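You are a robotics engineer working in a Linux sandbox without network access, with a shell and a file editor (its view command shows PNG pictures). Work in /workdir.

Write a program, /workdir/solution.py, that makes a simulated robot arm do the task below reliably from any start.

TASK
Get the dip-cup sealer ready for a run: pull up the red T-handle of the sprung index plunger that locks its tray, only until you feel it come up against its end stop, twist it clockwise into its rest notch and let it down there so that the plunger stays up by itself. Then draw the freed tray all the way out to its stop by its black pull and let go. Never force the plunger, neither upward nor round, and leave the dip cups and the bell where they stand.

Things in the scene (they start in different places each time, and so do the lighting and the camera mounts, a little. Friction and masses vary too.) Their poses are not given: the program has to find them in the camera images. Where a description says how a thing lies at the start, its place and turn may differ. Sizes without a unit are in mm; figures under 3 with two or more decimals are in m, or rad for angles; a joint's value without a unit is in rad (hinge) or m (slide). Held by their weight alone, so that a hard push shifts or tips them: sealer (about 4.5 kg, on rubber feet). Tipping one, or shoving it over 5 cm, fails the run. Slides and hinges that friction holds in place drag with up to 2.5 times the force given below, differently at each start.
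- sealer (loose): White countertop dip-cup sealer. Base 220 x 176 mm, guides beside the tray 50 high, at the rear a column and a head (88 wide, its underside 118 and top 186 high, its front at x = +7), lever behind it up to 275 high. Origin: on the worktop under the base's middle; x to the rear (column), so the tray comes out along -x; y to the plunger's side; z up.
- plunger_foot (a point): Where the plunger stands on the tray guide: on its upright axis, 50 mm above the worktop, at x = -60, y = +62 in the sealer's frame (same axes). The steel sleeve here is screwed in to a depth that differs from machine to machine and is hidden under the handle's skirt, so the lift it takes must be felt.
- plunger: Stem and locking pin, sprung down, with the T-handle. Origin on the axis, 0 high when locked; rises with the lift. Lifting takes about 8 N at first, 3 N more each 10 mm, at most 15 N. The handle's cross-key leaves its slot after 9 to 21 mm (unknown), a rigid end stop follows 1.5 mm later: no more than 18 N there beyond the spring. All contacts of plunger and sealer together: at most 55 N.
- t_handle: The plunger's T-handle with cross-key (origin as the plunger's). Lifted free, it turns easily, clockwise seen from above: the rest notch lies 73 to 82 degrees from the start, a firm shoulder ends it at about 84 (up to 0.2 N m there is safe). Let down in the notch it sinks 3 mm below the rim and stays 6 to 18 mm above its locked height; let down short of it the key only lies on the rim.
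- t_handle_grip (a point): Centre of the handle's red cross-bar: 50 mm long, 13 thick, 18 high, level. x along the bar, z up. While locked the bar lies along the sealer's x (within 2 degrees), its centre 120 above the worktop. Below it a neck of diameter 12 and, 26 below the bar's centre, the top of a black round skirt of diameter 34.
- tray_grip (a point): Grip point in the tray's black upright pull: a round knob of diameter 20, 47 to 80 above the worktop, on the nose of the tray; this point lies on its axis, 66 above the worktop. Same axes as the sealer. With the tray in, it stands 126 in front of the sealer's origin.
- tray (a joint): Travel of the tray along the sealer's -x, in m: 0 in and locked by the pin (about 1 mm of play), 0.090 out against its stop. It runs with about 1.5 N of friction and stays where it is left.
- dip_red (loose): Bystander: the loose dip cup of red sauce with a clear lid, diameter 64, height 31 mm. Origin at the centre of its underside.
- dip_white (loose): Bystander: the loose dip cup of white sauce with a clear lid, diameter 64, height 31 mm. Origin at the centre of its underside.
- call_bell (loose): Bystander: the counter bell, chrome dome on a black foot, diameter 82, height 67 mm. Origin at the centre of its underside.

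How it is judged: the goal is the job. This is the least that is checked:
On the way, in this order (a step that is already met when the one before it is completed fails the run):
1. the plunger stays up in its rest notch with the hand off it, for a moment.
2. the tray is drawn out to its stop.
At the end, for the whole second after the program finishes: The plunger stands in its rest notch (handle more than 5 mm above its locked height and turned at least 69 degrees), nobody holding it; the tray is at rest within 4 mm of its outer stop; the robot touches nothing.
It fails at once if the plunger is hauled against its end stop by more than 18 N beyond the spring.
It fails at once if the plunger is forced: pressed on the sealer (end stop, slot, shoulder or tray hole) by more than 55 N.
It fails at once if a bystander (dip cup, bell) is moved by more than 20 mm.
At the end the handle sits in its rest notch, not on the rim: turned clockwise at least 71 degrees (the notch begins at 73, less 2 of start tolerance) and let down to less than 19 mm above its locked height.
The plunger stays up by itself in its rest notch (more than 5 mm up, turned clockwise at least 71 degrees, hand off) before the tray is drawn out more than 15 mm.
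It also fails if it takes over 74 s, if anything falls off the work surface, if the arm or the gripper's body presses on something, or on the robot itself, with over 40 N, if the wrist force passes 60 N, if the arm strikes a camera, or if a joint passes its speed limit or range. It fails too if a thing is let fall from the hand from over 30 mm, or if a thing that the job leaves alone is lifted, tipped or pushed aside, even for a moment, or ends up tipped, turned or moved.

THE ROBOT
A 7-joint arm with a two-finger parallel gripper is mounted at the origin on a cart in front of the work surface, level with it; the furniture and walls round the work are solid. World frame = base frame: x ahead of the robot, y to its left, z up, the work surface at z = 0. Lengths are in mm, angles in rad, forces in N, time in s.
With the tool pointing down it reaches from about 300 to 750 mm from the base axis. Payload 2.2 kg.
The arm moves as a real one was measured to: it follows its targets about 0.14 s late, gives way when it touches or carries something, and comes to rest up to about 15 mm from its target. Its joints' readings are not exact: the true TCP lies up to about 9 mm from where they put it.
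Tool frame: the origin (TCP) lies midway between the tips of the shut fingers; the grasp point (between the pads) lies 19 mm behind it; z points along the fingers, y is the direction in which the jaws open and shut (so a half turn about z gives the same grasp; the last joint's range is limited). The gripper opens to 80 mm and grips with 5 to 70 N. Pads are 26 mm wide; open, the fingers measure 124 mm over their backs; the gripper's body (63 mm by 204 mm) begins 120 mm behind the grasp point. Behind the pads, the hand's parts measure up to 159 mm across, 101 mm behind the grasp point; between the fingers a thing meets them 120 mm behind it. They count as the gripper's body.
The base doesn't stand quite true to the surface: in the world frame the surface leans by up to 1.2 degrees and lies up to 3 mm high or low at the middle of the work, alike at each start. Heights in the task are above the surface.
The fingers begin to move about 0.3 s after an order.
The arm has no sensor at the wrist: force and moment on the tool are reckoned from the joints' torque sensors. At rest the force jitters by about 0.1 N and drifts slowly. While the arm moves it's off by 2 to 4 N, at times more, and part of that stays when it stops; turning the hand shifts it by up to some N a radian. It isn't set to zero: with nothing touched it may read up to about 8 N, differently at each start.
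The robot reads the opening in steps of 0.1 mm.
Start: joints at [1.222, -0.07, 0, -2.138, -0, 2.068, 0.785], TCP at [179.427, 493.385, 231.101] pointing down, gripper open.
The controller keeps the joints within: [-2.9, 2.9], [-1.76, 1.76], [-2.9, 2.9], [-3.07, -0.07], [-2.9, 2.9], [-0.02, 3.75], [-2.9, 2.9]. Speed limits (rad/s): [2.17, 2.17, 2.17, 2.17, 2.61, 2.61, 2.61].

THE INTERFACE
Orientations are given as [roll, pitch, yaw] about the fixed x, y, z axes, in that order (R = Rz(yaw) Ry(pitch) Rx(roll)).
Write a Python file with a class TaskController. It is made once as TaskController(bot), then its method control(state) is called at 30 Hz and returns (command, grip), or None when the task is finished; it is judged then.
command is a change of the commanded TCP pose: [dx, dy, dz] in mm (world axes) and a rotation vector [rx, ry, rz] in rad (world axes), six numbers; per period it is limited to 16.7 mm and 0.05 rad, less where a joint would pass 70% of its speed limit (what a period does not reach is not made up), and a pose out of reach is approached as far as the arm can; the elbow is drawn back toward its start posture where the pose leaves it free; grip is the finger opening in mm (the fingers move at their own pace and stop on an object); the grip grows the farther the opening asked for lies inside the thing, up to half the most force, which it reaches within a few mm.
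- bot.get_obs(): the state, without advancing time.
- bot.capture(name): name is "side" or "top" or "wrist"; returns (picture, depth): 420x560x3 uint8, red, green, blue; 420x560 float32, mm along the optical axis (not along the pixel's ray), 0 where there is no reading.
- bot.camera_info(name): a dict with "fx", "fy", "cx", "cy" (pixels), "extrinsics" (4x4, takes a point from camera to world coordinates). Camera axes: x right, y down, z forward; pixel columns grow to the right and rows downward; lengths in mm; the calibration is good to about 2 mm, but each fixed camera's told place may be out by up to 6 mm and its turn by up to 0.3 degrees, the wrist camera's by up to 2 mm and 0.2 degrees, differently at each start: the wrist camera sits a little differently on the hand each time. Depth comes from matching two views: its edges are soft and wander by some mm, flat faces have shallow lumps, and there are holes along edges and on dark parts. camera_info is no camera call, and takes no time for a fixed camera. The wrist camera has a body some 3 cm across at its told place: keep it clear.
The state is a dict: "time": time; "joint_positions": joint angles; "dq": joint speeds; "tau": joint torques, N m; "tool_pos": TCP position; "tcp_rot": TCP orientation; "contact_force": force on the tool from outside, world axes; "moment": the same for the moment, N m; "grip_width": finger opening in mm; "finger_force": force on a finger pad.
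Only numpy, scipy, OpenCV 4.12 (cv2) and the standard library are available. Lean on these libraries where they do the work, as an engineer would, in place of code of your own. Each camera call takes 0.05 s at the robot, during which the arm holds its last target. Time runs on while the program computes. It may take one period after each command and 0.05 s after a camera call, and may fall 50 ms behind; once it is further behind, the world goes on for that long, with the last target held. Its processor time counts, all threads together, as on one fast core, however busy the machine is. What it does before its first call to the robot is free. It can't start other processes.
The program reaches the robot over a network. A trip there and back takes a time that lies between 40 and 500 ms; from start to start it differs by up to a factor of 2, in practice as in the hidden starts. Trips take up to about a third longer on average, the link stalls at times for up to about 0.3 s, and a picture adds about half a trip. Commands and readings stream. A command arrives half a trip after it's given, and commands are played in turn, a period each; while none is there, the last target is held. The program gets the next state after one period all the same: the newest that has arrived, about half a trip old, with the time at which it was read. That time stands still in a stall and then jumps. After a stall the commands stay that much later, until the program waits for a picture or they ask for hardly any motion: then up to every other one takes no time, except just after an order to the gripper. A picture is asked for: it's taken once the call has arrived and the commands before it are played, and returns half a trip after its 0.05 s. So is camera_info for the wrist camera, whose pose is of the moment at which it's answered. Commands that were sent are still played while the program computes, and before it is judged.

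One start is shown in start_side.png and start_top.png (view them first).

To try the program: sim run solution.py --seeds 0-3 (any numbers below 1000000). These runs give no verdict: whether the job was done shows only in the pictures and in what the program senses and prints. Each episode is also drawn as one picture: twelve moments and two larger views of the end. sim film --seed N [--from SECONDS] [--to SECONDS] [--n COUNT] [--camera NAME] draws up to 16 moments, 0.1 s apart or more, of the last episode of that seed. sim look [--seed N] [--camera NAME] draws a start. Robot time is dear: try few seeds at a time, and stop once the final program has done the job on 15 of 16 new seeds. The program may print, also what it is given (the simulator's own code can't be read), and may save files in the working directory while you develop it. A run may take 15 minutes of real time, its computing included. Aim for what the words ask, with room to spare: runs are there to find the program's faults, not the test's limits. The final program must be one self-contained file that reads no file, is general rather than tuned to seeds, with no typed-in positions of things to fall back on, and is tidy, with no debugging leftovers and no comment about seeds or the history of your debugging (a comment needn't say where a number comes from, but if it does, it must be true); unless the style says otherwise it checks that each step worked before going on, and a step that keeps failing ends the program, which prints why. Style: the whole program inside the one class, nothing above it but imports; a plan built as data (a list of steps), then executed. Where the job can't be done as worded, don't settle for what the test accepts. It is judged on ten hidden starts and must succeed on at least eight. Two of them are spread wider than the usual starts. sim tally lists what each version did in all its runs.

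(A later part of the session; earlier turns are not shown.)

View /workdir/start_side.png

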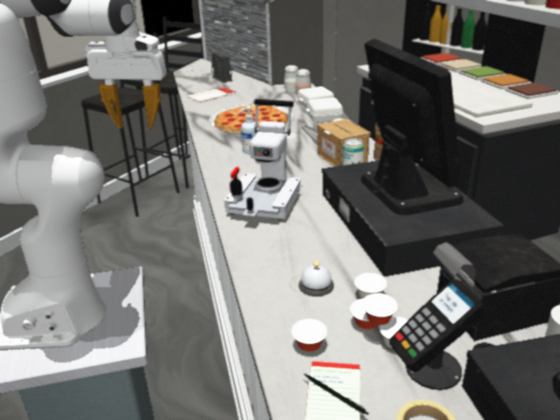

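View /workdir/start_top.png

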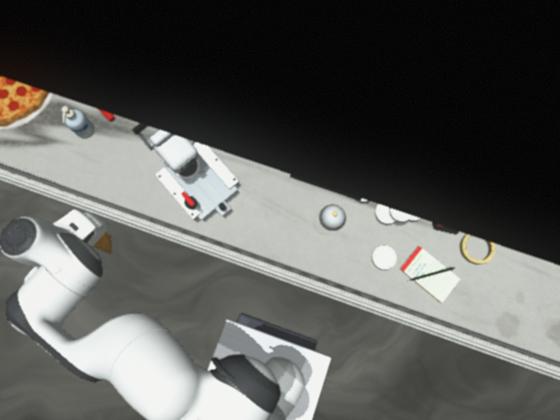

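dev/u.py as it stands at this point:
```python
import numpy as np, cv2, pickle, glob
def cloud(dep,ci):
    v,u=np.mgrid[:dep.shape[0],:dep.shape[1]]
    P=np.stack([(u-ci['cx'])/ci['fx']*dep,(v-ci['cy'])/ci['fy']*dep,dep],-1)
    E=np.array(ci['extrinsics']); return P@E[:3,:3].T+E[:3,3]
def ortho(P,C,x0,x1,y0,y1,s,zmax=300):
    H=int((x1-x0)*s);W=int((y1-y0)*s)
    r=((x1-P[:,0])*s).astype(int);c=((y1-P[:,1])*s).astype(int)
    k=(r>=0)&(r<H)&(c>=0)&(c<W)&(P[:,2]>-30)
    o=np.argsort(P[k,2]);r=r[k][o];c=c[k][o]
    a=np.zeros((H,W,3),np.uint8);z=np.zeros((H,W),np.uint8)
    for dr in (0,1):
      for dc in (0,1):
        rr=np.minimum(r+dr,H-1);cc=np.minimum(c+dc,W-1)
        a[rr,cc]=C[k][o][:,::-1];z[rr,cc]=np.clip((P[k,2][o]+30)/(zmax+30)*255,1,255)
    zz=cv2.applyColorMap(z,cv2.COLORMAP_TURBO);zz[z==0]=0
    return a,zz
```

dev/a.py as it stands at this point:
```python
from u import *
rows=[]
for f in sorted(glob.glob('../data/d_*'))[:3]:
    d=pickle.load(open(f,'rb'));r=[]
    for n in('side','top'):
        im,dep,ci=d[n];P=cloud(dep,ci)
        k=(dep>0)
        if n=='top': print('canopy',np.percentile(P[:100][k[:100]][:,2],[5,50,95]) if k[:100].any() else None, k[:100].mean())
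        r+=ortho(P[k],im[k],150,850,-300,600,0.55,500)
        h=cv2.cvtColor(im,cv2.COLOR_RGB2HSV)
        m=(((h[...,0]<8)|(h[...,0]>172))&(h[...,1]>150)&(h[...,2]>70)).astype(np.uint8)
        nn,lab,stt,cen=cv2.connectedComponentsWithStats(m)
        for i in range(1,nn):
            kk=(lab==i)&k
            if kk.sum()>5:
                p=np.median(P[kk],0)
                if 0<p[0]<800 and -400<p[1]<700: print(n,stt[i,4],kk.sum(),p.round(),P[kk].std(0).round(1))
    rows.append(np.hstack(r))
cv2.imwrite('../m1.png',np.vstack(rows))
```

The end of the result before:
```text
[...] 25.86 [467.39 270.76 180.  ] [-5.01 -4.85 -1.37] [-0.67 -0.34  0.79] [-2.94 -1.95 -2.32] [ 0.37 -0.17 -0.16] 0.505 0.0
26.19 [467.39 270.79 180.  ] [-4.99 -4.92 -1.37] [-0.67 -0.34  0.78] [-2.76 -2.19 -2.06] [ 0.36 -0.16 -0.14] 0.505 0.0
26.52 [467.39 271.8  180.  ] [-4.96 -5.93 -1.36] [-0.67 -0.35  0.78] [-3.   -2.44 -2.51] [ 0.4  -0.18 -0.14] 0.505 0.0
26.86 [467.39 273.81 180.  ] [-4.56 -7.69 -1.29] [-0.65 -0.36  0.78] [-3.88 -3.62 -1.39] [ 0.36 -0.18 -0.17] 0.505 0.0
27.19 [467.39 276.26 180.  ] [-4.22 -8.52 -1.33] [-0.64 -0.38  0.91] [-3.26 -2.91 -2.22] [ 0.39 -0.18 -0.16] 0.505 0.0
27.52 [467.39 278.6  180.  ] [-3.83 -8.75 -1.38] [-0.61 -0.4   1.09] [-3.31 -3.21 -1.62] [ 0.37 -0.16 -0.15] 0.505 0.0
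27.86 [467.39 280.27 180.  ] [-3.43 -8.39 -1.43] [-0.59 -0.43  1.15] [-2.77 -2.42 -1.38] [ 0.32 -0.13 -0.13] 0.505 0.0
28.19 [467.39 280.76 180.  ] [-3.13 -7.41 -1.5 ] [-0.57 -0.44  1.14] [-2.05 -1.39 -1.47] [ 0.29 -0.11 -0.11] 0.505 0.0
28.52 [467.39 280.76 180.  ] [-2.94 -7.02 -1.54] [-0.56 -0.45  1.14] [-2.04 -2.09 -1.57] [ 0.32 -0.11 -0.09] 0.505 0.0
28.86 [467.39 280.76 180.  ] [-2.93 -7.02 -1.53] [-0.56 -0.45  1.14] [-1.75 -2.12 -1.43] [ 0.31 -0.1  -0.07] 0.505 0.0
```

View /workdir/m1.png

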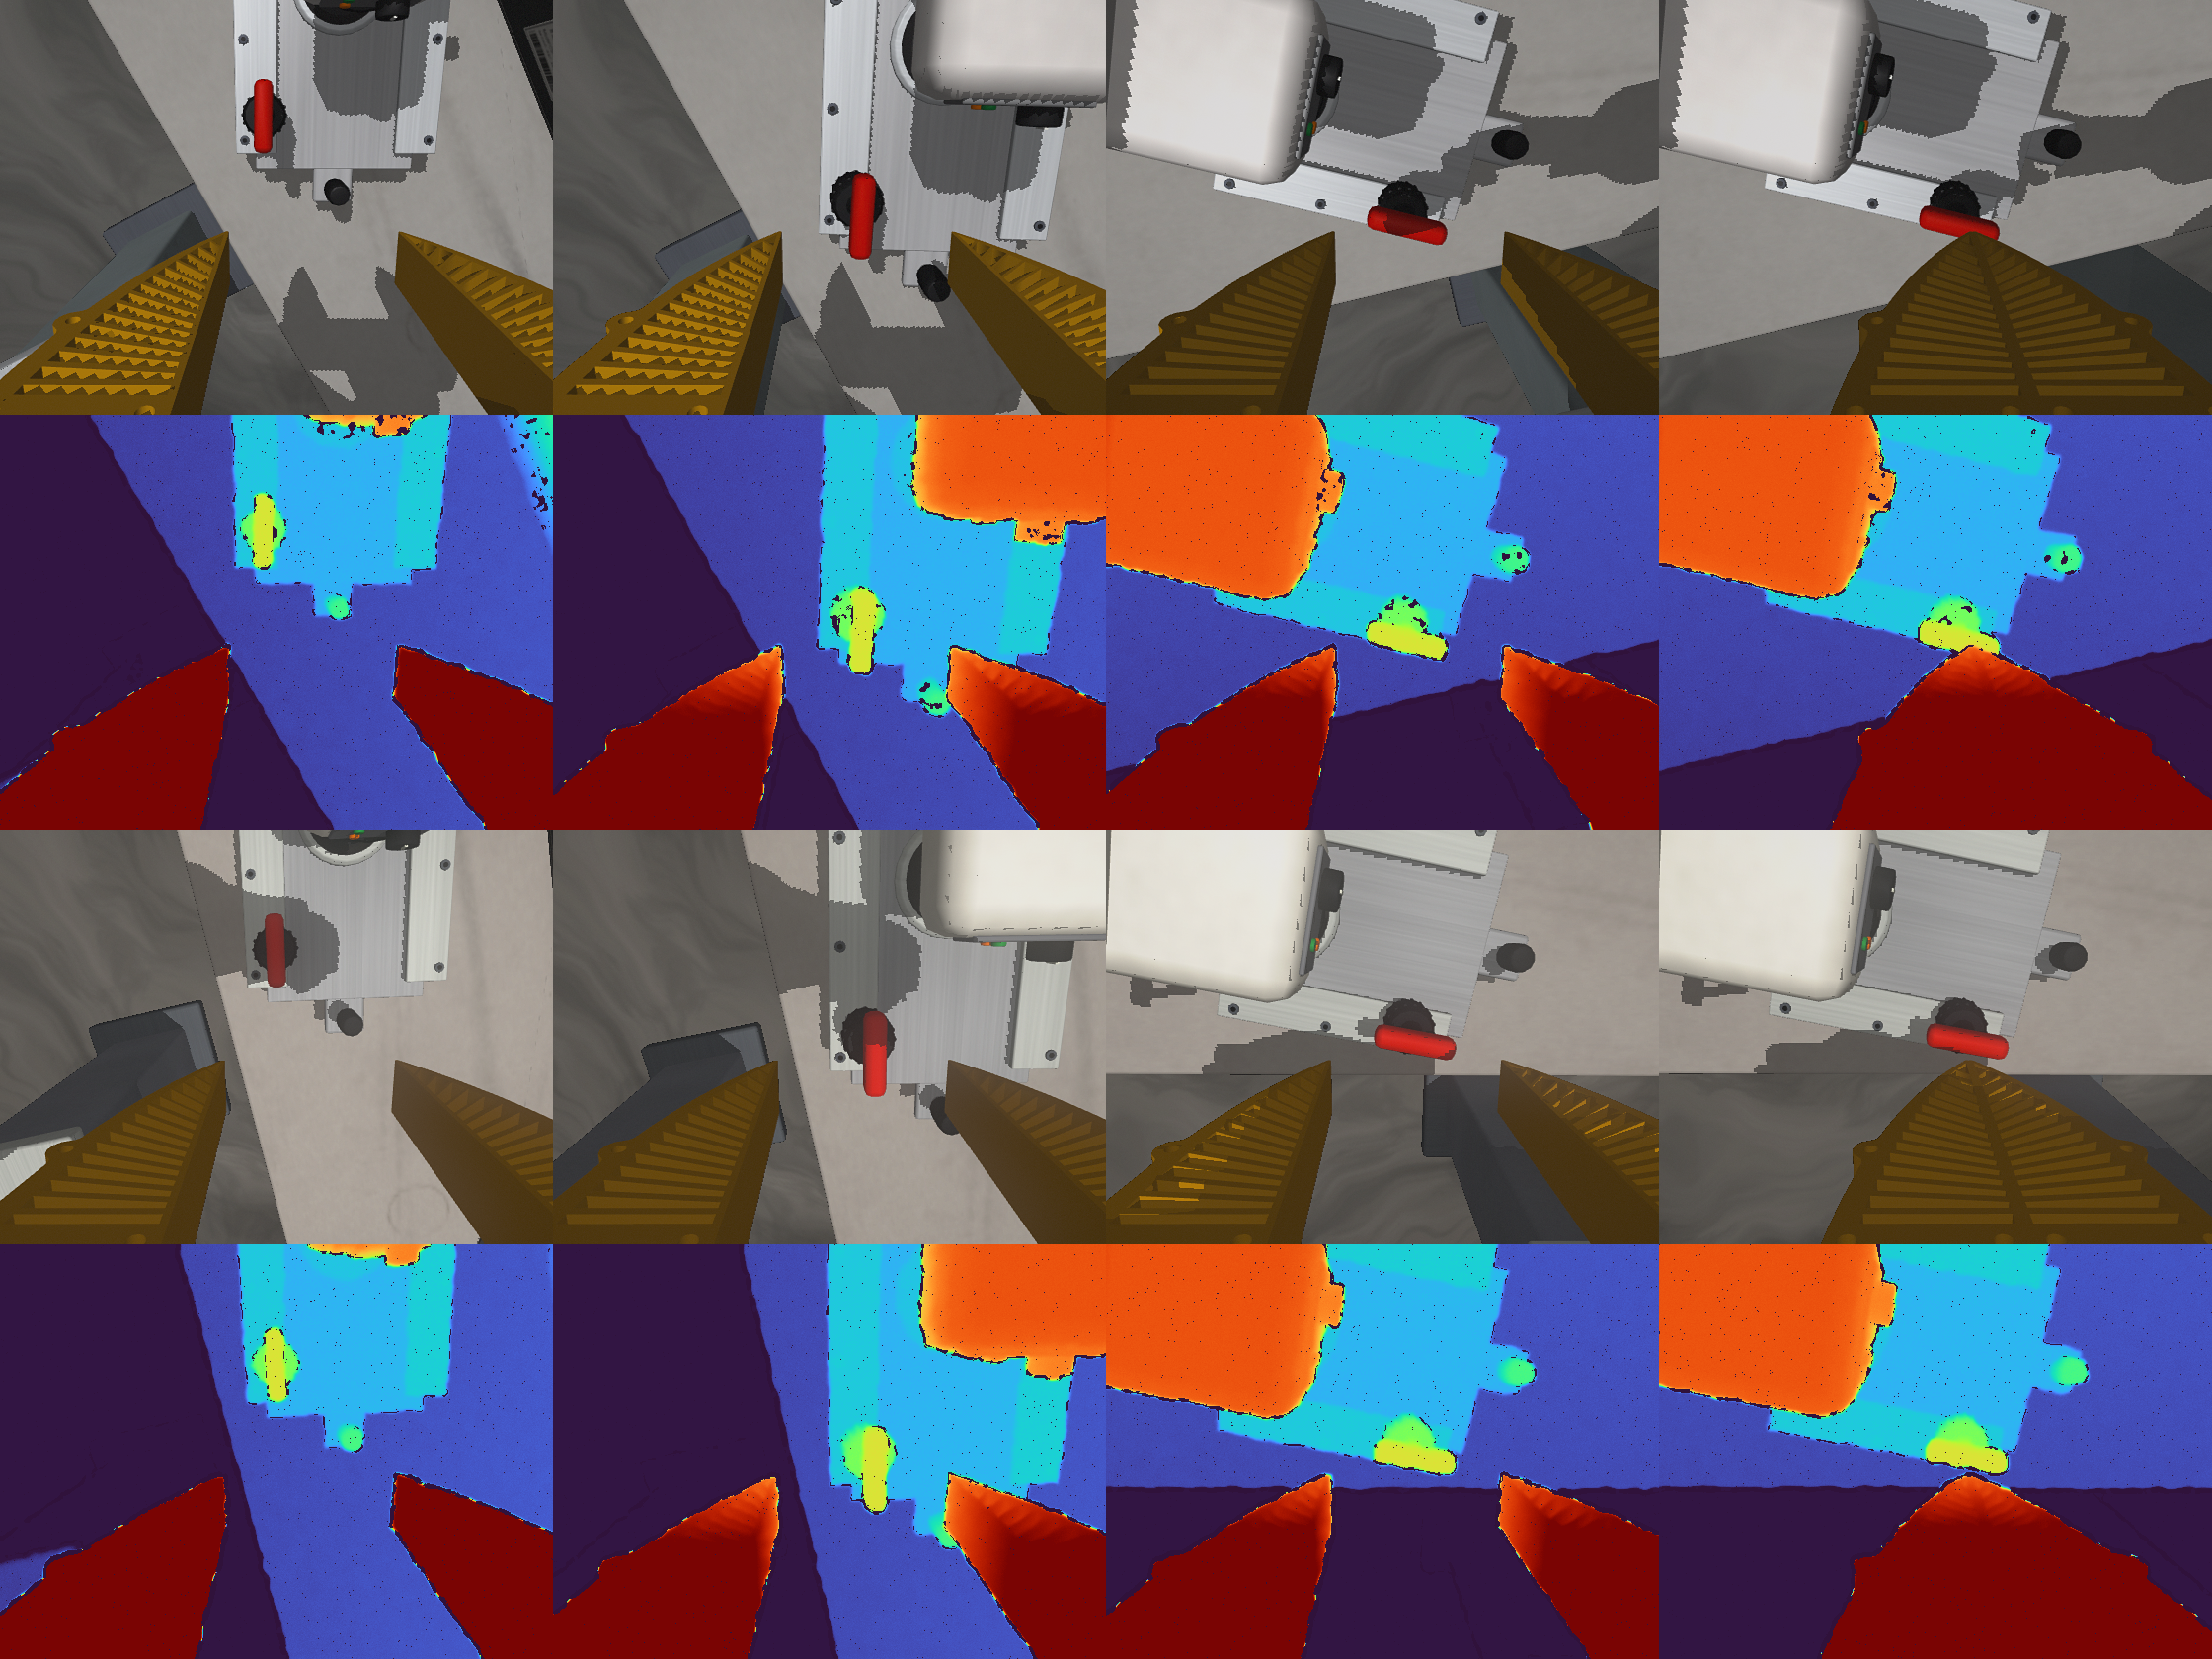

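```bash
cd /workdir/dev; cat > c.py <<'E'
from u import *
from scipy.spatial.transform import Rotation as Rot
np.set_printoptions(precision=2,suppress=True,linewidth=200)
rows=[]
for f in sorted(glob.glob('../data/p_*')):
    log,sh=pickle.load(open(f,'rb'));r=[]
    for im,dep,ci,st in sh:
        P=cloud(dep,ci);E=ci['extrinsics'];h=cv2.cvtColor(im,cv2.COLOR_RGB2HSV)
        m=((h[...,0]<8)|(h[...,0]>172))&(h[...,1]>110)&(h[...,2]>40)&((P[...,2]<150)|(dep==0))
        n,lab,stt,_=cv2.connectedComponentsWithStats(m.astype(np.uint8));m=lab==1+np.argmax(stt[1:,4])
        e=cv2.erode(m.astype(np.uint8),np.ones((7,7)))>0
        zt=np.percentile(P[e&(dep>0)][:,2],[20,50,80])
        D=cloud(np.ones_like(dep),ci)-E[:3,3]
        z=zt[2]-9
        Q=(E[:3,3]+D[m]*((z-E[2,3])/D[m][:,2:]))[:,:2]
        w,V=np.linalg.eigh(np.cov(Q.T));a=V[:,1]*np.sign(V[1,1]);c=Q.mean(0);b=np.array([-a[1],a[0]])
        print('bar',c,zt,np.degrees(np.arctan2(a[1],a[0])).round(2),np.ptp(Q@a).round(1),np.ptp(Q@b).round(1),'tcp',st['tool_pos'])
        L=np.dstack([(P[...,:2]-c)@a-60,(P[...,:2]-c)@b+62,P[...,2]-zt[2]+129])
        k=(dep>0)&(np.hypot(L[...,0]+126,L[...,1])<16)&(L[...,2]>72)&(L[...,2]<90)
        if k.any():print('  knob',L[k].mean(0),P[k].mean(0),k.sum())
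        for nm,x0,x1,y0,y1 in (('tray',-90,-30,-30,30),('guide',-80,0,-80,-60),('table',-150,-120,-80,-30),('nose',-116,-105,-8,8)):
            k=(dep>0)&(L[...,0]>x0)&(L[...,0]<x1)&(L[...,1]>y0)&(L[...,1]<y1)&(L[...,2]<60)
            if k.any(): print('  ',nm,np.median(L[k][:,2]).round(1),end='')
        R=Rot.from_euler('xyz',st['tcp_rot']).as_matrix();T=(P-st['tool_pos'])@R
        print('\n  cam in tool',(E[:3,3]-st['tool_pos'])@R)
        fm=(h[...,0]>10)&(h[...,0]<30)&(h[...,1]>110)
        for sg in (-1,1):
            k=fm&(dep>0)&(T[...,1]*sg>0)&(T[...,2]<10)&(T[...,2]>-25)
            v,u=np.nonzero(k);i=np.argmin(v); 
            kk=k&(T[...,2]>-12)&(T[...,2]<-8)
            print('  finger',sg,u[i],v[i],np.percentile(T[k],[1,50,99],axis=0).ravel())
        k=(dep>0)&(L[...,2]<160)&~fm
        r.append(np.vstack(ortho(L[k],im[k],-160,60,-110,110,2,120)))
    rows.append(np.hstack(r))
cv2.imwrite('../m1.png',np.vstack(rows))
E
python3 c.py
```

View /workdir/m1.png

```text
bar [460.25 268.5 ] [127.44 128.02 128.69] 61.05 50.1 13.0 tcp [451.1  203.79 230.18]
  knob [-124.35   -1.62   78.69] [484.77 181.39  78.37] 293
   tray 40.4   guide 51.9   table 0.8   nose 40.4
  cam in tool [  68.9   -20.03 -185.08]
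  finger -1 227 236 [-20.67 -79.57 -24.8    9.45 -41.59 -16.36  12.03 -38.62   7.97]
  finger 1 405 237 [-37.06  40.54 -24.76   4.82  41.53 -15.21  11.64  82.04   6.91]
bar [459.88 268.9 ] [127.4  128.28 128.93] 61.66 52.5 14.4 tcp [453.24 265.17 168.34]
  knob [-123.26    0.26   78.55] [484.19 183.91  78.48] 386
   tray 40.6   guide 52.1   nose 40.1
  cam in tool [  68.9   -20.01 -185.08]
  finger -1 227 236 [-29.46 -66.95 -24.76   9.25 -41.71 -16.28  11.82 -38.63   8.31]
  finger 1 432 106 [-21.22  40.34 -24.83   4.71  41.4  -15.05  11.65  80.26   6.75]
bar [457.51 269.13] [126.97 128.1  128.83] 60.18 51.1 15.7 tcp [460.1  269.24 182.03]
  knob [-122.77   -3.6    79.05] [483.2  182.06  78.88] 483
   tray 40.6   guide 52.0   table 0.8   nose 40.4
  cam in tool [  68.89  -20.02 -185.07]
  finger -1 227 236 [-34.23 -67.4  -24.84   9.25 -41.55 -15.61  11.93 -38.3    7.19]
  finger 1 405 236 [-24.9   40.31 -24.82   4.4   41.5  -15.05  11.61  89.06   7.77]
bar [459.32 270.78] [126.65 127.92 128.78] 64.49 51.2 16.7 tcp [459.5  268.89 181.16]
  knob [-129.72    2.07   79.01] [483.38 182.05  78.79] 538
   tray 40.6   guide 52.0   table 1.2   nose 40.8
  cam in tool [  68.9   -20.02 -185.07]
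  finger -1 312 236 [-31.85 -52.39 -24.75  10.59  -4.87 -16.75  12.01  -0.06   4.79]
  finger 1 314 235 [ -7.66   0.15 -24.81  10.64   7.33 -16.14  12.3   43.91   7.76]
bar [425.01 308.13] [128.76 129.45 130.07] 79.3 50.3 13.0 tcp [425.59 248.29 230.04]
  knob [-125.21    0.21   79.55] [473.62 232.58  80.63] 389
   tray 40.9   guide 52.1   table 1.5   nose 40.8
  cam in tool [  68.89  -20.01 -185.08]
  finger -1 217 237 [-34.9  -83.88 -24.78  10.14 -43.81 -17.24  13.16 -39.89   8.01]
  finger 1 405 235 [-28.04  38.94 -24.9    4.12  39.96 -17.56  12.89  83.37   4.77]
bar [424.68 308.68] [128.79 129.65 130.27] 80.03 52.5 14.0 tcp [413.03 309.89 169.  ]
  knob [-125.93    5.66   79.21] [468.74 233.99  80.47] 229
   tray 40.9   guide 52.1   nose 40.8
  cam in tool [  68.89  -20.02 -185.07]
  finger -1 220 237 [-31.55 -80.26 -24.93  10.2  -43.21 -17.19  13.04 -39.93   8.43]
  finger 1 437 114 [-34.73  38.49 -24.9    0.33  39.78 -17.61  12.68  85.42   7.64]
bar [425.02 309.06] [128.36 129.54 130.26] 78.76 51.0 15.2 tcp [418.55 314.35 180.53]
  knob [-123.48   -1.24   79.25] [474.67 234.47  80.52] 588
   tray 40.8   guide 52.1   table 1.5   nose 40.4
  cam in tool [  68.9   -20.01 -185.07]
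  finger -1 222 235 [-31.65 -77.51 -24.8   10.13 -43.72 -16.47  12.65 -39.91   7.64]
  finger 1 403 234 [-29.06  38.7  -24.81   5.89  39.71 -15.99  12.66  76.87   8.2 ]
bar [424.97 308.98] [128.33 129.54 130.22] 78.74 51.3 15.3 tcp [417.93 313.87 179.79]
  knob [-123.49   -1.22   79.38] [474.59 234.38  80.59] 623
   tray 40.9   guide 52.1   table 1.5   nose 40.6
  cam in tool [  68.89  -20.02 -185.08]
  finger -1 309 236 [ -8.44 -33.03 -24.79  11.83  -6.26 -17.63  13.18  -0.18   6.32]
  finger 1 316 235 [ -4.06   0.22 -24.86  11.22   6.42 -16.57  12.89  37.98   7.13]
```

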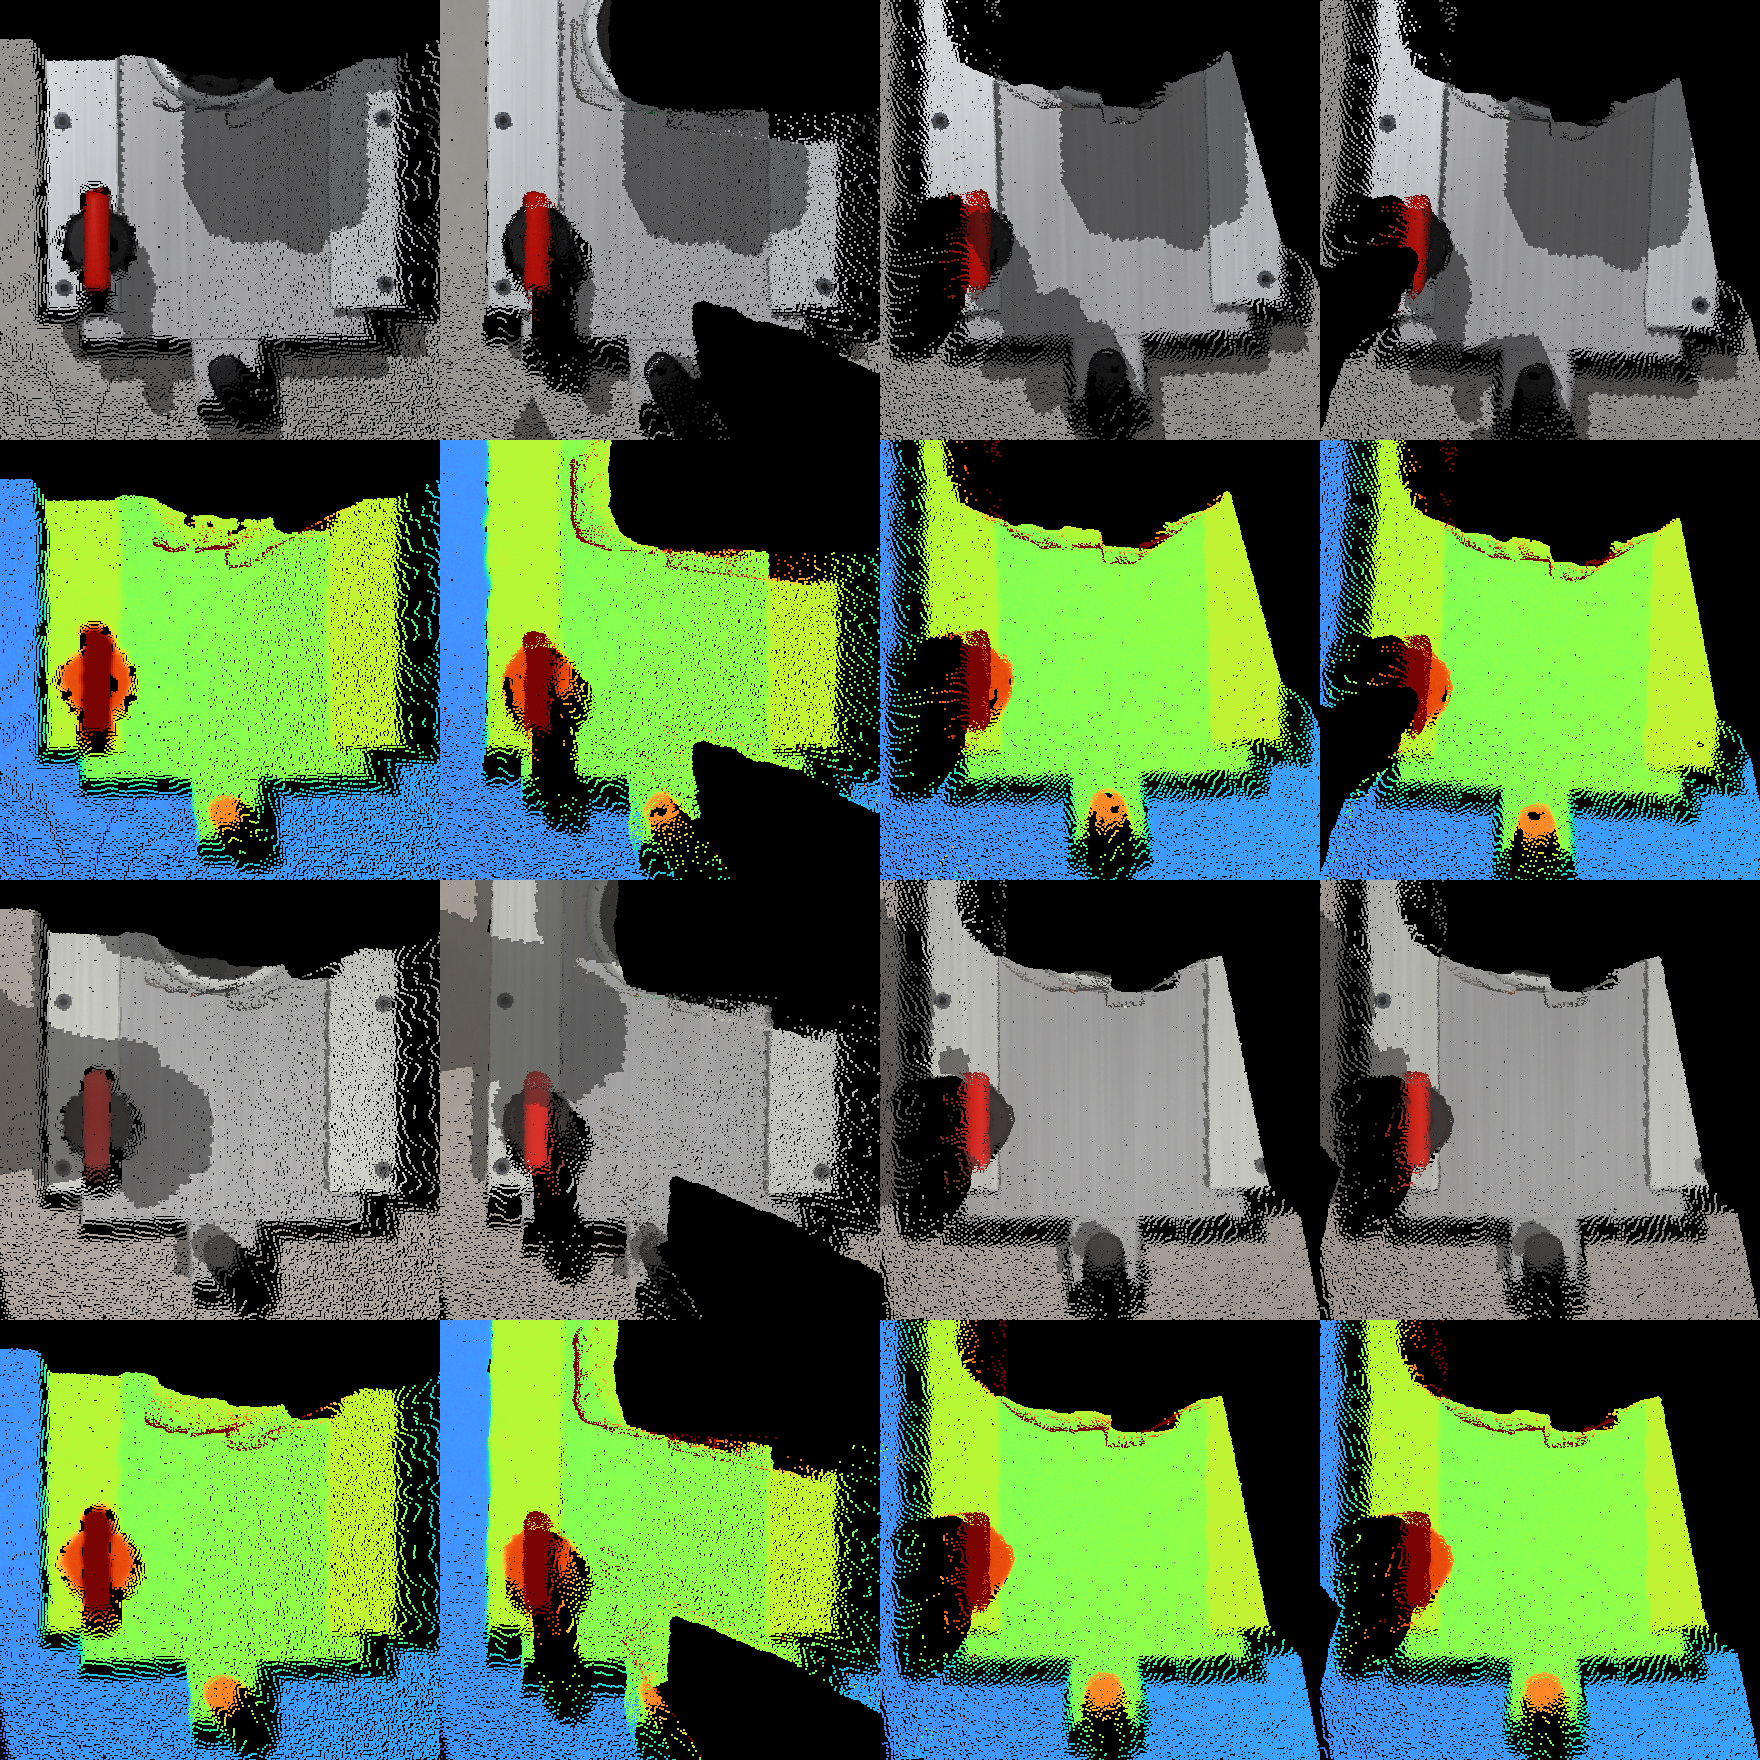

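```bash
cd /workdir; cat > solution.py <<'E'
from collections import deque

import cv2
import numpy as np
from scipy.spatial.transform import Rotation


class TaskController:
    """Parks the sealer's index plunger in its rest notch, then draws the tray out.

    Units are mm, rad, N and s. Every step of the plan is a generator that yields
    one command per period and raises StepFailed if its own check fails.
    """

    DT = 1 / 30
    TRIES = 3
    TIME_LIMIT = 70.0

    # The sealer, in its own frame.
    BAR = np.array([-60.0, 62.0, 120.0])
    BAR_HALF_HEIGHT = 9.0
    BAR_THICKNESS = 13.0
    KNOB = np.array([-126.0, 0.0, 66.0])
    KNOB_TOP = 80.0
    KNOB_DIAMETER = 20.0
    GUIDE_TOP = 50.0
    STROKE = 90.0
    NOTCH = np.radians([73.0, 82.0])

    # Where the TCP goes, in the sealer's frame. From VIEW the wrist camera looks
    # straight down on the handle and sees the whole path of the pull.
    VIEW = np.array([-129.0, 42.0, 200.0])
    TRANSIT_HEIGHT = 330.0
    BAR_GRASP_DEPTH = 17.0
    KNOB_GRASP_DEPTH = 14.0
    OPENING = 48.0

    class StepFailed(Exception):
        pass

    def __init__(self, bot):
        self.bot = bot
        self.state = None
        self.history = deque(maxlen=90)   # (time, TCP position, force) of distinct readings
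        self.fresh = True                 # False while the link stalls
        self.cmd_pos = self.cmd_rot = None
        self.grip = 80.0
        self.origin = self.axes = None    # the sealer's frame
        self.turn = self.lift = self.travel = 0.0
        self.stop_lift = None
        self.tare = np.zeros(3)
        self.held = None                  # "handle" or "pull" while the fingers are on it
        self.grasp_pos = None

        # (name, action, step to go back to if it fails)
        self.plan = [
            ("find sealer", self.find_sealer, "find sealer"),
            ("go to sealer", self.go_to_sealer, "go to sealer"),
            ("measure sealer", self.measure_sealer, "measure sealer"),
            ("grasp handle", self.grasp_handle, "measure sealer"),
            ("lift to end stop", self.lift_to_stop, "measure sealer"),
            ("twist to notch", self.twist_to_notch, "measure sealer"),
            ("let handle down", self.let_go, "measure sealer"),
            ("check plunger", self.check_plunger, "grasp handle"),
            ("grasp pull", self.grasp_pull, "check plunger"),
            ("draw tray", self.draw_tray, "check plunger"),
            ("let pull go", self.let_go, "check plunger"),
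            ("check tray", self.check_tray, "check plunger"),
        ]
        self.runner = self.execute()

    # ------------------------------------------------------------------ execution

    def control(self, state):
        self.state = state
        self.fresh = not self.history or state["time"] > self.history[-1][0]
        if self.fresh:
            self.history.append((state["time"], self.pos, np.array(state["contact_force"])))
        if self.cmd_pos is None:
            self.cmd_pos, self.cmd_rot = self.pos, self.rot
        command = next(self.runner, None)
        return None if command is None else (command, self.grip)

    def execute(self):
        names = [name for name, _, _ in self.plan]
        failures = dict.fromkeys(names, 0)
        index = 0
        while index < len(self.plan):
            name, action, fallback = self.plan[index]
            try:
                yield from action()
                index += 1
            except self.StepFailed as why:
                failures[name] += 1
                print(f"Step '{name}' failed: {why}")
                if self.held:
                    yield from self.let_go()
                if failures[name] >= self.TRIES or self.state["time"] > self.TIME_LIMIT:
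                    print(f"Giving up at step '{name}': {why}")
                    return
                index = names.index(fallback)
        print(f"Done: handle turned {np.degrees(self.turn):.1f} deg and {self.lift:.1f} mm up, "
              f"tray {self.travel:.1f} mm out.")

    def require(self, condition, why):
        if not condition:
            raise self.StepFailed(why)

    # ---------------------------------------------------------------------- steps

    def find_sealer(self):
        """Rough place and heading from the fixed cameras: a red thing at the bar's
        height that has the sealer's base and head beside it."""
        yield from self.wait(0.1)
        spots, clouds = [], []
        for camera in ("top", "side"):
            picture, points, eye, rays = self.look(camera)
            clouds.append(points[(points[..., 2] > 25) & (points[..., 2] < 195)])
            for blob in self.red_blobs(picture, 12):
                if np.mean(abs(points[blob][:, 2] - self.BAR[2]) < 35) > 0.2:
                    spot = self.on_level(eye, rays[blob], self.BAR[2]).mean(axis=0)
                    if 250 < np.hypot(*spot[:2]) < 800:
                        spots.append(spot)
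        self.require(spots, "no red handle in sight")
        cloud = np.vstack(clouds)
        cloud = cloud[np.hypot(*cloud[:, :2].T) < 1100]
        cloud = np.unique(np.round(cloud / 10), axis=0) * 10
        fits = []
        for spot in spots:
            near = cloud[np.linalg.norm(cloud - spot, axis=1) < 280] - spot
            for yaw in np.radians(np.arange(0, 360, 4)):
                axes = Rotation.from_euler("z", yaw)
                x, y, z = (axes.apply(near, inverse=True) + self.BAR).T
                base = np.sum((abs(x) < 110) & (abs(y) < 88) & (z < 65))
                head = np.sum((x > 0) & (x < 110) & (abs(y) < 46) & (z > 118))
                fits.append((np.sqrt(base * head), spot - axes.apply(self.BAR), axes))
        score, self.origin, self.axes = max(fits, key=lambda fit: fit[0])
        self.require(score > 40, "no sealer beside any red thing")

    def go_to_sealer(self):
        """Over the top of the sealer's lever to above the viewing place."""
        yield from self.glide(np.r_[self.cmd_pos[:2], self.TRANSIT_HEIGHT], self.cmd_rot, 200)
        above = self.to_world(np.r_[self.VIEW[:2], self.TRANSIT_HEIGHT])
        yield from self.glide(above, self.hand_rot(), 250)
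        yield from self.settle(above, self.hand_rot(), 30, 0.1, gain=0)

    def measure_sealer(self):
        """Measure from the viewing place; look again if the view was too oblique."""
        for _ in range(self.TRIES):
            yield from self.survey()
            if np.linalg.norm((self.to_sealer(self.pos) - self.VIEW)[:2]) < 22:
                return
        raise self.StepFailed("the measurements of the sealer do not agree")

    def grasp_handle(self):
        place = self.BAR + [0, 0, self.lift - self.BAR_GRASP_DEPTH]
        yield from self.grasp("handle", place, self.turn, self.BAR_THICKNESS)

    def lift_to_stop(self):
        """Pull up slowly until the hand stands still while the pull keeps growing."""
        up = self.axes.apply([0, 0, 1])
        start = self.cmd_pos
        while True:
            lift = self.lift + (self.pos - self.grasp_pos) @ up
            excess = self.resistance(up) - min(8 + 0.3 * lift, 15)
            if lift > 8 and excess > 2 and self.stall_force(up, 0.6) > 4:
                break
            self.require(excess < 10, f"the plunger jams {lift:.1f} mm up")
            self.require(lift < 28 and (self.cmd_pos - start) @ up < 75, "no end stop was felt")
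            speed = 18 if excess < -3 and lift < 4 else 7
            yield self.drive(self.cmd_pos + up * speed * self.DT * self.fresh, self.cmd_rot)
        self.stop_lift = lift
        yield from self.glide(self.cmd_pos - 3 * up, self.cmd_rot, 20)

    def twist_to_notch(self):
        """Turn to the middle of the notch, which keeps the key clear of the shoulder."""
        up = self.axes.apply([0, 0, 1])
        goal = self.NOTCH.mean()
        torque_tare = np.dot(self.state["moment"], up)
        start = self.cmd_rot
        angle = goal - self.hand_turn()
        for share in self.ease(1.0 + abs(angle) / 0.6):
            self.require(abs(np.dot(self.state["moment"], up) - torque_tare) < 0.8,
                         "the handle will not turn")
            yield self.drive(self.cmd_pos, Rotation.from_rotvec(-up * angle * share) * start)
        yield from self.wait(0.6)
        for _ in range(self.periods(3)):
            short = goal - self.hand_turn()
            if abs(short) < np.radians(0.6):
                return
            step = Rotation.from_rotvec(-up * short * 1.2 * self.DT * self.fresh)
            yield self.drive(self.cmd_pos, step * self.cmd_rot)
        raise self.StepFailed(f"the twist ends at {np.degrees(self.hand_turn()):.0f} deg")

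    def check_plunger(self):
        yield from self.survey()
        self.require_plunger_parked()

    def grasp_pull(self):
        place = self.KNOB - [self.travel, 0, self.KNOB_GRASP_DEPTH]
        yield from self.grasp("pull", place, 0.0, self.KNOB_DIAMETER)

    def draw_tray(self):
        """Draw briskly, then creep until the stop is felt."""
        out = self.axes.apply([-1, 0, 0])
        start = self.cmd_pos
        speed = 0.0
        while True:
            travel = self.travel + (self.pos - self.grasp_pos) @ out
            asked = self.travel + (self.cmd_pos - start) @ out
            if travel > self.STROKE - 6 and self.stall_force(out, 0.6) > 4:
                return
            self.require(self.resistance(out) < 20, f"the tray jams {travel:.0f} mm out")
            self.require(asked < self.STROKE + 45, "no stop was felt")
            speed = min(speed + 3, np.clip(2.5 * (self.STROKE + 4 - asked), 9, 45))
            yield self.drive(self.cmd_pos + out * speed * self.DT * self.fresh, self.cmd_rot)

    def check_tray(self):
        yield from self.survey()
        self.require_plunger_parked()
        self.require(self.travel > self.STROKE - 3.5, f"the tray is {self.travel:.0f} mm out")

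    def require_plunger_parked(self):
        margin = np.radians(1)
        self.require(self.NOTCH[0] - margin < self.turn < self.NOTCH[1] + 2 * margin,
                     f"the handle is turned {np.degrees(self.turn):.0f} deg")
        self.require(4 < self.lift < 20, f"the handle stands {self.lift:.1f} mm up")

    # ------------------------------------------------------------------- handling

    def grasp(self, thing, place, turn, width):
        """Come down on a place in the sealer's frame and shut the fingers there."""
        goal, rot = self.to_world(place), self.hand_rot(turn)
        above = self.to_world(np.r_[place[:2], max(place[2] + 55, 150)])
        self.grip = self.OPENING
        yield from self.glide(above, rot, 110)
        yield from self.settle(above, rot, 12, 0.05, gain=0)
        self.held = thing
        self.tare = self.force()
        yield from self.glide(self.cmd_pos + goal - above, self.cmd_rot, 70, guard=15)
        yield from self.wait(0.4)
        yield from self.settle(goal, rot, 1.5, 0.01)
        self.require(np.linalg.norm(self.pos - goal) < 5, f"the hand cannot get to the {thing}")
        yield from self.wait(0.2)
        self.tare = self.force()
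        self.grip = 0.0
        for _ in range(self.periods(2.5)):
            if self.state["finger_force"] > 20:
                break
            yield from self.wait(self.DT)
        yield from self.wait(0.2)
        self.require(self.state["finger_force"] > 20 and abs(self.state["grip_width"] - width) < 4,
                     f"the fingers missed the {thing}")
        self.grasp_pos = self.pos

    def let_go(self):
        """Take the load off what is held, open the fingers and rise clear."""
        up = self.axes.apply([0, 0, 1])
        loaded = up if self.held == "handle" else self.axes.apply([-1, 0, 0])
        rest = 0.0 if self.held == "handle" else 3.0
        for _ in range(self.periods(5)):
            load = self.resistance(loaded)
            if load < rest + 1:
                break
            speed = np.clip(1.5 * (load - rest), 5, 14)
            yield self.drive(self.cmd_pos - loaded * speed * self.DT * self.fresh, self.cmd_rot)
        self.grip = self.OPENING
        for _ in range(self.periods(2.5)):
            if self.state["grip_width"] > self.OPENING - 8:
                break
            yield from self.wait(self.DT)
        self.held = None
        clear = self.to_world(np.r_[self.to_sealer(self.pos)[:2], self.VIEW[2] - 15])
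        yield from self.glide(clear, self.cmd_rot, 110)

    # --------------------------------------------------------------------- motion

    def drive(self, pos, rot):
        """The command that takes the commanded pose to the given one."""
        command = np.r_[pos - self.cmd_pos, (rot * self.cmd_rot.inv()).as_rotvec()]
        self.cmd_pos, self.cmd_rot = pos, rot
        return command

    def periods(self, seconds):
        return max(1, round(seconds / self.DT))

    def ease(self, seconds):
        u = np.linspace(0, 1, self.periods(seconds) + 1)[1:]
        return u * u * (3 - 2 * u)

    def wait(self, seconds):
        for _ in range(self.periods(seconds)):
            yield np.zeros(6)

    def glide(self, pos, rot, speed, guard=np.inf):
        """Move the commanded pose in a straight line; fail on a force above guard."""
        pos0, rot0 = self.cmd_pos, self.cmd_rot
        swing = (rot * rot0.inv()).as_rotvec()
        seconds = max(np.linalg.norm(pos - pos0) / speed, np.linalg.norm(swing) / 0.85, 0.25)
        for share in self.ease(seconds):
            self.require(np.linalg.norm(self.force() - self.tare) < guard, "the hand hit something")
            yield self.drive(pos0 + (pos - pos0) * share, Rotation.from_rotvec(swing * share) * rot0)

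    def settle(self, pos, rot, pos_tolerance, rot_tolerance, gain=1.5, timeout=3.5):
        """Wait for the hand to arrive, integrating away what joint friction leaves."""
        for _ in range(self.periods(timeout)):
            miss, twist = pos - self.pos, (rot * self.rot.inv()).as_rotvec()
            if np.linalg.norm(miss) < pos_tolerance and np.linalg.norm(twist) < rot_tolerance:
                return
            step = gain * self.DT * self.fresh
            yield self.drive(self.cmd_pos + step * np.clip(miss, -6, 6),
                             Rotation.from_rotvec(step * twist) * self.cmd_rot)

    # --------------------------------------------------------------- pose and feel

    @property
    def pos(self):
        return np.array(self.state["tool_pos"], float)

    @property
    def rot(self):
        return Rotation.from_euler("xyz", self.state["tcp_rot"])

    def to_world(self, point):
        return self.origin + self.axes.apply(point)

    def to_sealer(self, point):
        return self.axes.apply(point - self.origin, inverse=True)

    def hand_rot(self, turn=0.0):
        """Fingers down, jaws across a bar that is turned clockwise from the sealer's x."""
        return self.axes * Rotation.from_euler("xyz", [np.pi, 0, -turn])

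    def hand_turn(self):
        x, y, _ = (self.axes.inv() * self.rot).apply([1, 0, 0])
        return -np.arctan2(y, x)

    def force(self):
        return np.mean([force for _, _, force in list(self.history)[-5:]], axis=0)

    def resistance(self, direction):
        """Force that opposes the hand along a direction, since the last tare."""
        return (self.tare - self.force()) @ direction

    def stall_force(self, direction, play):
        """Growth of the resistance over the last bit of way, of length play."""
        still = [force for _, pos, force in self.history if (self.pos - pos) @ direction < play]
        if len(still) < 10:
            return 0.0
        return (np.mean(still[:5], axis=0) - self.force()) @ direction

    # --------------------------------------------------------------------- vision

    def look(self, camera):
        """Picture, world point per pixel (NaN without depth), eye and pixel rays."""
        picture, depth = self.bot.capture(camera)
        info = self.bot.camera_info(camera)
        pose = np.asarray(info["extrinsics"])
        v, u = np.indices(depth.shape)
        rays = np.dstack([(u - info["cx"]) / info["fx"], (v - info["cy"]) / info["fy"],
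                          np.ones(depth.shape)]) @ pose[:3, :3].T
        points = pose[:3, 3] + rays * np.where(depth > 0, depth, np.nan)[..., None]
        return picture, points, pose[:3, 3], rays

    @staticmethod
    def on_level(eye, rays, height):
        return eye + rays * (height - eye[2]) / rays[..., 2:]

    @staticmethod
    def red_blobs(picture, least_area):
        hue, saturation, value = cv2.split(cv2.cvtColor(picture, cv2.COLOR_RGB2HSV))
        red = ((hue < 8) | (hue > 170)) & (saturation > 100) & (value > 40)
        count, labels, stats, _ = cv2.connectedComponentsWithStats(red.astype(np.uint8))
        return [labels == i for i in range(1, count) if stats[i, cv2.CC_STAT_AREA] >= least_area]

    def survey(self):
        """From the viewing place, measure the sealer's frame, the handle and the tray."""
        self.grip = 80.0
        yield from self.glide(self.to_world(self.VIEW), self.hand_rot(), 130)
        yield from self.wait(0.8)
        self.measure(*self.look("wrist"))
        yield from self.wait(self.DT)

    def measure(self, picture, points, eye, rays):
        # Work in a frame that lies on the worktop and is headed as the sealer was thought to be.
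        normal, height = self.fit_worktop(points)
        level = Rotation.align_vectors([normal], [self.axes.apply([0, 0, 1])])[0] * self.axes
        zero, matrix = np.array([0, 0, height]), level.as_matrix()
        points, eye, rays = (points - zero) @ matrix, (eye - zero) @ matrix, rays @ matrix

        bar, bar_yaw = self.fit_bar(picture, points, eye, rays)
        yaw = self.fit_heading(picture, eye, rays, bar)
        heading = Rotation.from_euler("z", yaw)
        origin = np.r_[(bar - heading.apply(self.BAR))[:2], 0]

        x, y, z = np.moveaxis((points - origin) @ heading.as_matrix(), -1, 0)
        knob = ((abs(z - self.KNOB_TOP) < 4) & (abs(y) < 16)
                & (x < self.KNOB[0] + 16) & (x > self.KNOB[0] - self.STROKE - 16))
        self.require(knob.sum() > 30, "the tray's pull is not in sight")

        self.origin, self.axes = zero + level.apply(origin), level * heading
        self.turn = (yaw - bar_yaw + np.pi / 4) % np.pi - np.pi / 4
        self.lift = bar[2] - self.BAR[2]
        self.travel = self.KNOB[0] - np.percentile(x[knob], [5, 95]).mean()

    def fit_worktop(self, points):
        """Normal of the worktop and its height at the world's origin."""
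        points = points[::3, ::3]
        points = points[abs(points[..., 2]) < 20]
        self.require(len(points) > 500, "the worktop is not in sight")
        design = np.c_[points[:, :2], np.ones(len(points))]
        plane = np.array([0, 0, np.median(points[:, 2])])
        for band in (6, 3, 1.5):
            flat = abs(design @ plane - points[:, 2]) < band
            plane = np.linalg.lstsq(design[flat], points[flat, 2], rcond=None)[0]
        normal = np.r_[-plane[:2], 1]
        return normal / np.linalg.norm(normal), plane[2]

    def fit_bar(self, picture, points, eye, rays):
        """Centre and direction of the red bar: height from depth, the rest from its outline."""
        for blob in self.red_blobs(picture, 400):
            core = cv2.erode(blob.astype(np.uint8), np.ones((7, 7), np.uint8)) > 0
            heights = points[core][:, 2]
            heights = heights[abs(heights - self.BAR[2] - 20) < 30]
            if len(heights) < 30:
                continue
            middle = np.percentile(heights, 80) - self.BAR_HALF_HEIGHT
            outline = self.on_level(eye, rays[blob], middle)[:, :2]
            _, principal = np.linalg.eigh(np.cov(outline.T))
            thickness, length = np.ptp(outline @ principal, axis=0)
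            if 44 < length < 60 and 9 < thickness < 22:
                return np.r_[outline.mean(axis=0), middle], np.arctan2(*principal[::-1, 1])
        raise self.StepFailed("the red handle is not in the wrist camera's sight")

    def fit_heading(self, picture, eye, rays, bar):
        """The direction, up to quarter turns, that the straight edges of the base agree on."""
        lines = cv2.createLineSegmentDetector().detect(cv2.cvtColor(picture, cv2.COLOR_RGB2GRAY))[0]
        self.require(lines is not None, "no edges in sight")
        pixels = lines.reshape(-1, 2, 2)
        ends = cv2.remap(rays.astype(np.float32), pixels, None, cv2.INTER_LINEAR,
                         borderMode=cv2.BORDER_REPLICATE)
        ends = (self.on_level(eye, ends, self.GUIDE_TOP) - bar + self.BAR)[..., :2]
        span = ends[:, 1] - ends[:, 0]
        length = np.linalg.norm(span, axis=1)
        angle = (np.arctan2(span[:, 1], span[:, 0]) + np.pi / 4) % (np.pi / 2) - np.pi / 4
        on_base = np.all(abs(ends - [-40, 0]) < [85, 105], axis=(1, 2)) & (length > 12)
        self.require(on_base.any(), "the sealer's edges are not in sight")
        angle, length = angle[on_base], length[on_base]
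        agree = abs(angle[:, None] - angle) < np.radians(1)
        best = agree[np.argmax(agree @ length)]
        self.require(length[best].sum() > 80, "the sealer's edges are not in sight")
        return np.average(angle[best], weights=length[best] ** 2)
E
cat > dev/tail.py <<'E'


import pickle, time as _t
_Base = TaskController
class TaskController(_Base):
    def __init__(s, bot):
        super().__init__(bot); s.log=[]; s.shots=[]; s.step=''; s.tag=None
        def wrap(n,a):
            def g():
                s.step=n; t=s.state['time']
                yield from a()
                x=''
                if n=='find sealer':
                    s.tag='%d_%d'%tuple(s.origin[:2]); x='%s %s'%(s.origin.round(1),np.degrees(s.axes.as_euler('xyz')).round(1))
                if n.startswith('grasp'): x='at %s turn %.1f w %.1f F %s'%(s.to_sealer(s.pos).round(1),np.degrees(s.hand_turn()),s.state['grip_width'],(s.force()-s.tare).round(1))
                if n.startswith(('lift','twist','draw')): x='d %s turn %.1f w %.1f F %s'%(s.axes.apply(s.pos-s.grasp_pos,inverse=True).round(1),np.degrees(s.hand_turn()),s.state['grip_width'],s.axes.apply(s.force()-s.tare,inverse=True).round(1))
                if n.startswith(('meas','check')): x='o %s r %s turn %.1f lift %.1f travel %.1f'%(s.origin.round(1),np.degrees(s.axes.as_euler('xyz')).round(2),np.degrees(s.turn),s.lift,s.travel)
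                if x: print('%5.1f %-16s'%(s.state['time'],n),x)
            return g
        s.plan=[(n,wrap(n,a),f) for n,a,f in s.plan]
    def look(s,c):
        r=super().look(c); s.shots.append((c,r[0],r[1].astype('f4'),r[2],r[3].astype('f4'),s.origin,s.axes)); return r
    def control(s,st):
        r=super().control(st)
        s.log.append((s.step,st,s.cmd_pos,s.cmd_rot.as_quat(),s.tare,s.origin,None if s.axes is None else s.axes.as_quat(),s.grip))
        if r is None: pickle.dump((s.log,s.shots),open('/workdir/data/r_%s.pkl'%s.tag,'wb'))
        return r
E
cat > dev/offline.py <<'E'
import sys;sys.path.insert(0,'..')
from u import *
from solution import *
np.set_printoptions(precision=2,suppress=True)
class B:
    def __init__(s,d):s.d=d
    def capture(s,n):return s.d[n][:2]
    def camera_info(s,n):return s.d[n][2]
for f in sorted(glob.glob('../data/d_*')):
    c=TaskController(B(pickle.load(open(f,'rb'))));list(c.find_sealer());print(c.to_world(c.BAR),np.degrees(c.axes.as_euler('xyz')))
for f in sorted(glob.glob('../data/p_*')):
    log,sh=pickle.load(open(f,'rb'))
    for s in sh:
        c=TaskController(B({'wrist':s}));c.axes=Rotation.from_euler('z',1.2)
        try: c.measure(*c.look('wrist'));print(c.origin,np.degrees(c.axes.as_euler('xyz')),np.degrees(c.turn),c.lift,c.travel)
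        except c.StepFailed as e: print(e)
E
cd dev; python3 offline.py
```

```text
[457.2  272.31 120.  ] [ 0.  0. 64.]
[422.54 297.2  120.  ] [ 0.  0. 84.]
[404.85 151.96 120.  ] [ 0.  0. 72.]
[469.85 257.27 120.  ] [ 0.  0. 64.]
[545.68 291.12  -0.15] [-1.13 -0.24 61.61] 0.5941554502948719 1.3490679986598764 -0.720034174687612
[545.2  291.77   0.26] [-1.08 -0.29 61.71] 0.0038048816837039476 1.150043306651611 -1.3689511335016675
[542.74 291.63   0.04] [-1.07 -0.18 61.56] 1.4108143447541395 1.1339833476713466 -1.0081127505246457
[544.46 293.3    0.03] [-1.05 -0.17 61.64] -2.7374519122312537 1.0983083544394106 0.9739053981087693
[499.32 354.62   1.5 ] [-1.01  0.08 79.04] -0.2563518529104264 0.5928872066673421 -0.6412570503549517
[499.01 355.34   1.78] [-0.98  0.01 79.06] -1.0231057822981608 0.5544996534820257 -1.50948007018755
[499.28 355.8    1.78] [-0.97 -0.03 79.06] 0.3261035833933852 0.5552920858605148 -1.510833121018294
[499.3  355.77   1.8 ] [-0.99 -0.03 79.05] 0.32024578237132056 0.5350567269019564 -1.3226673565086315
```

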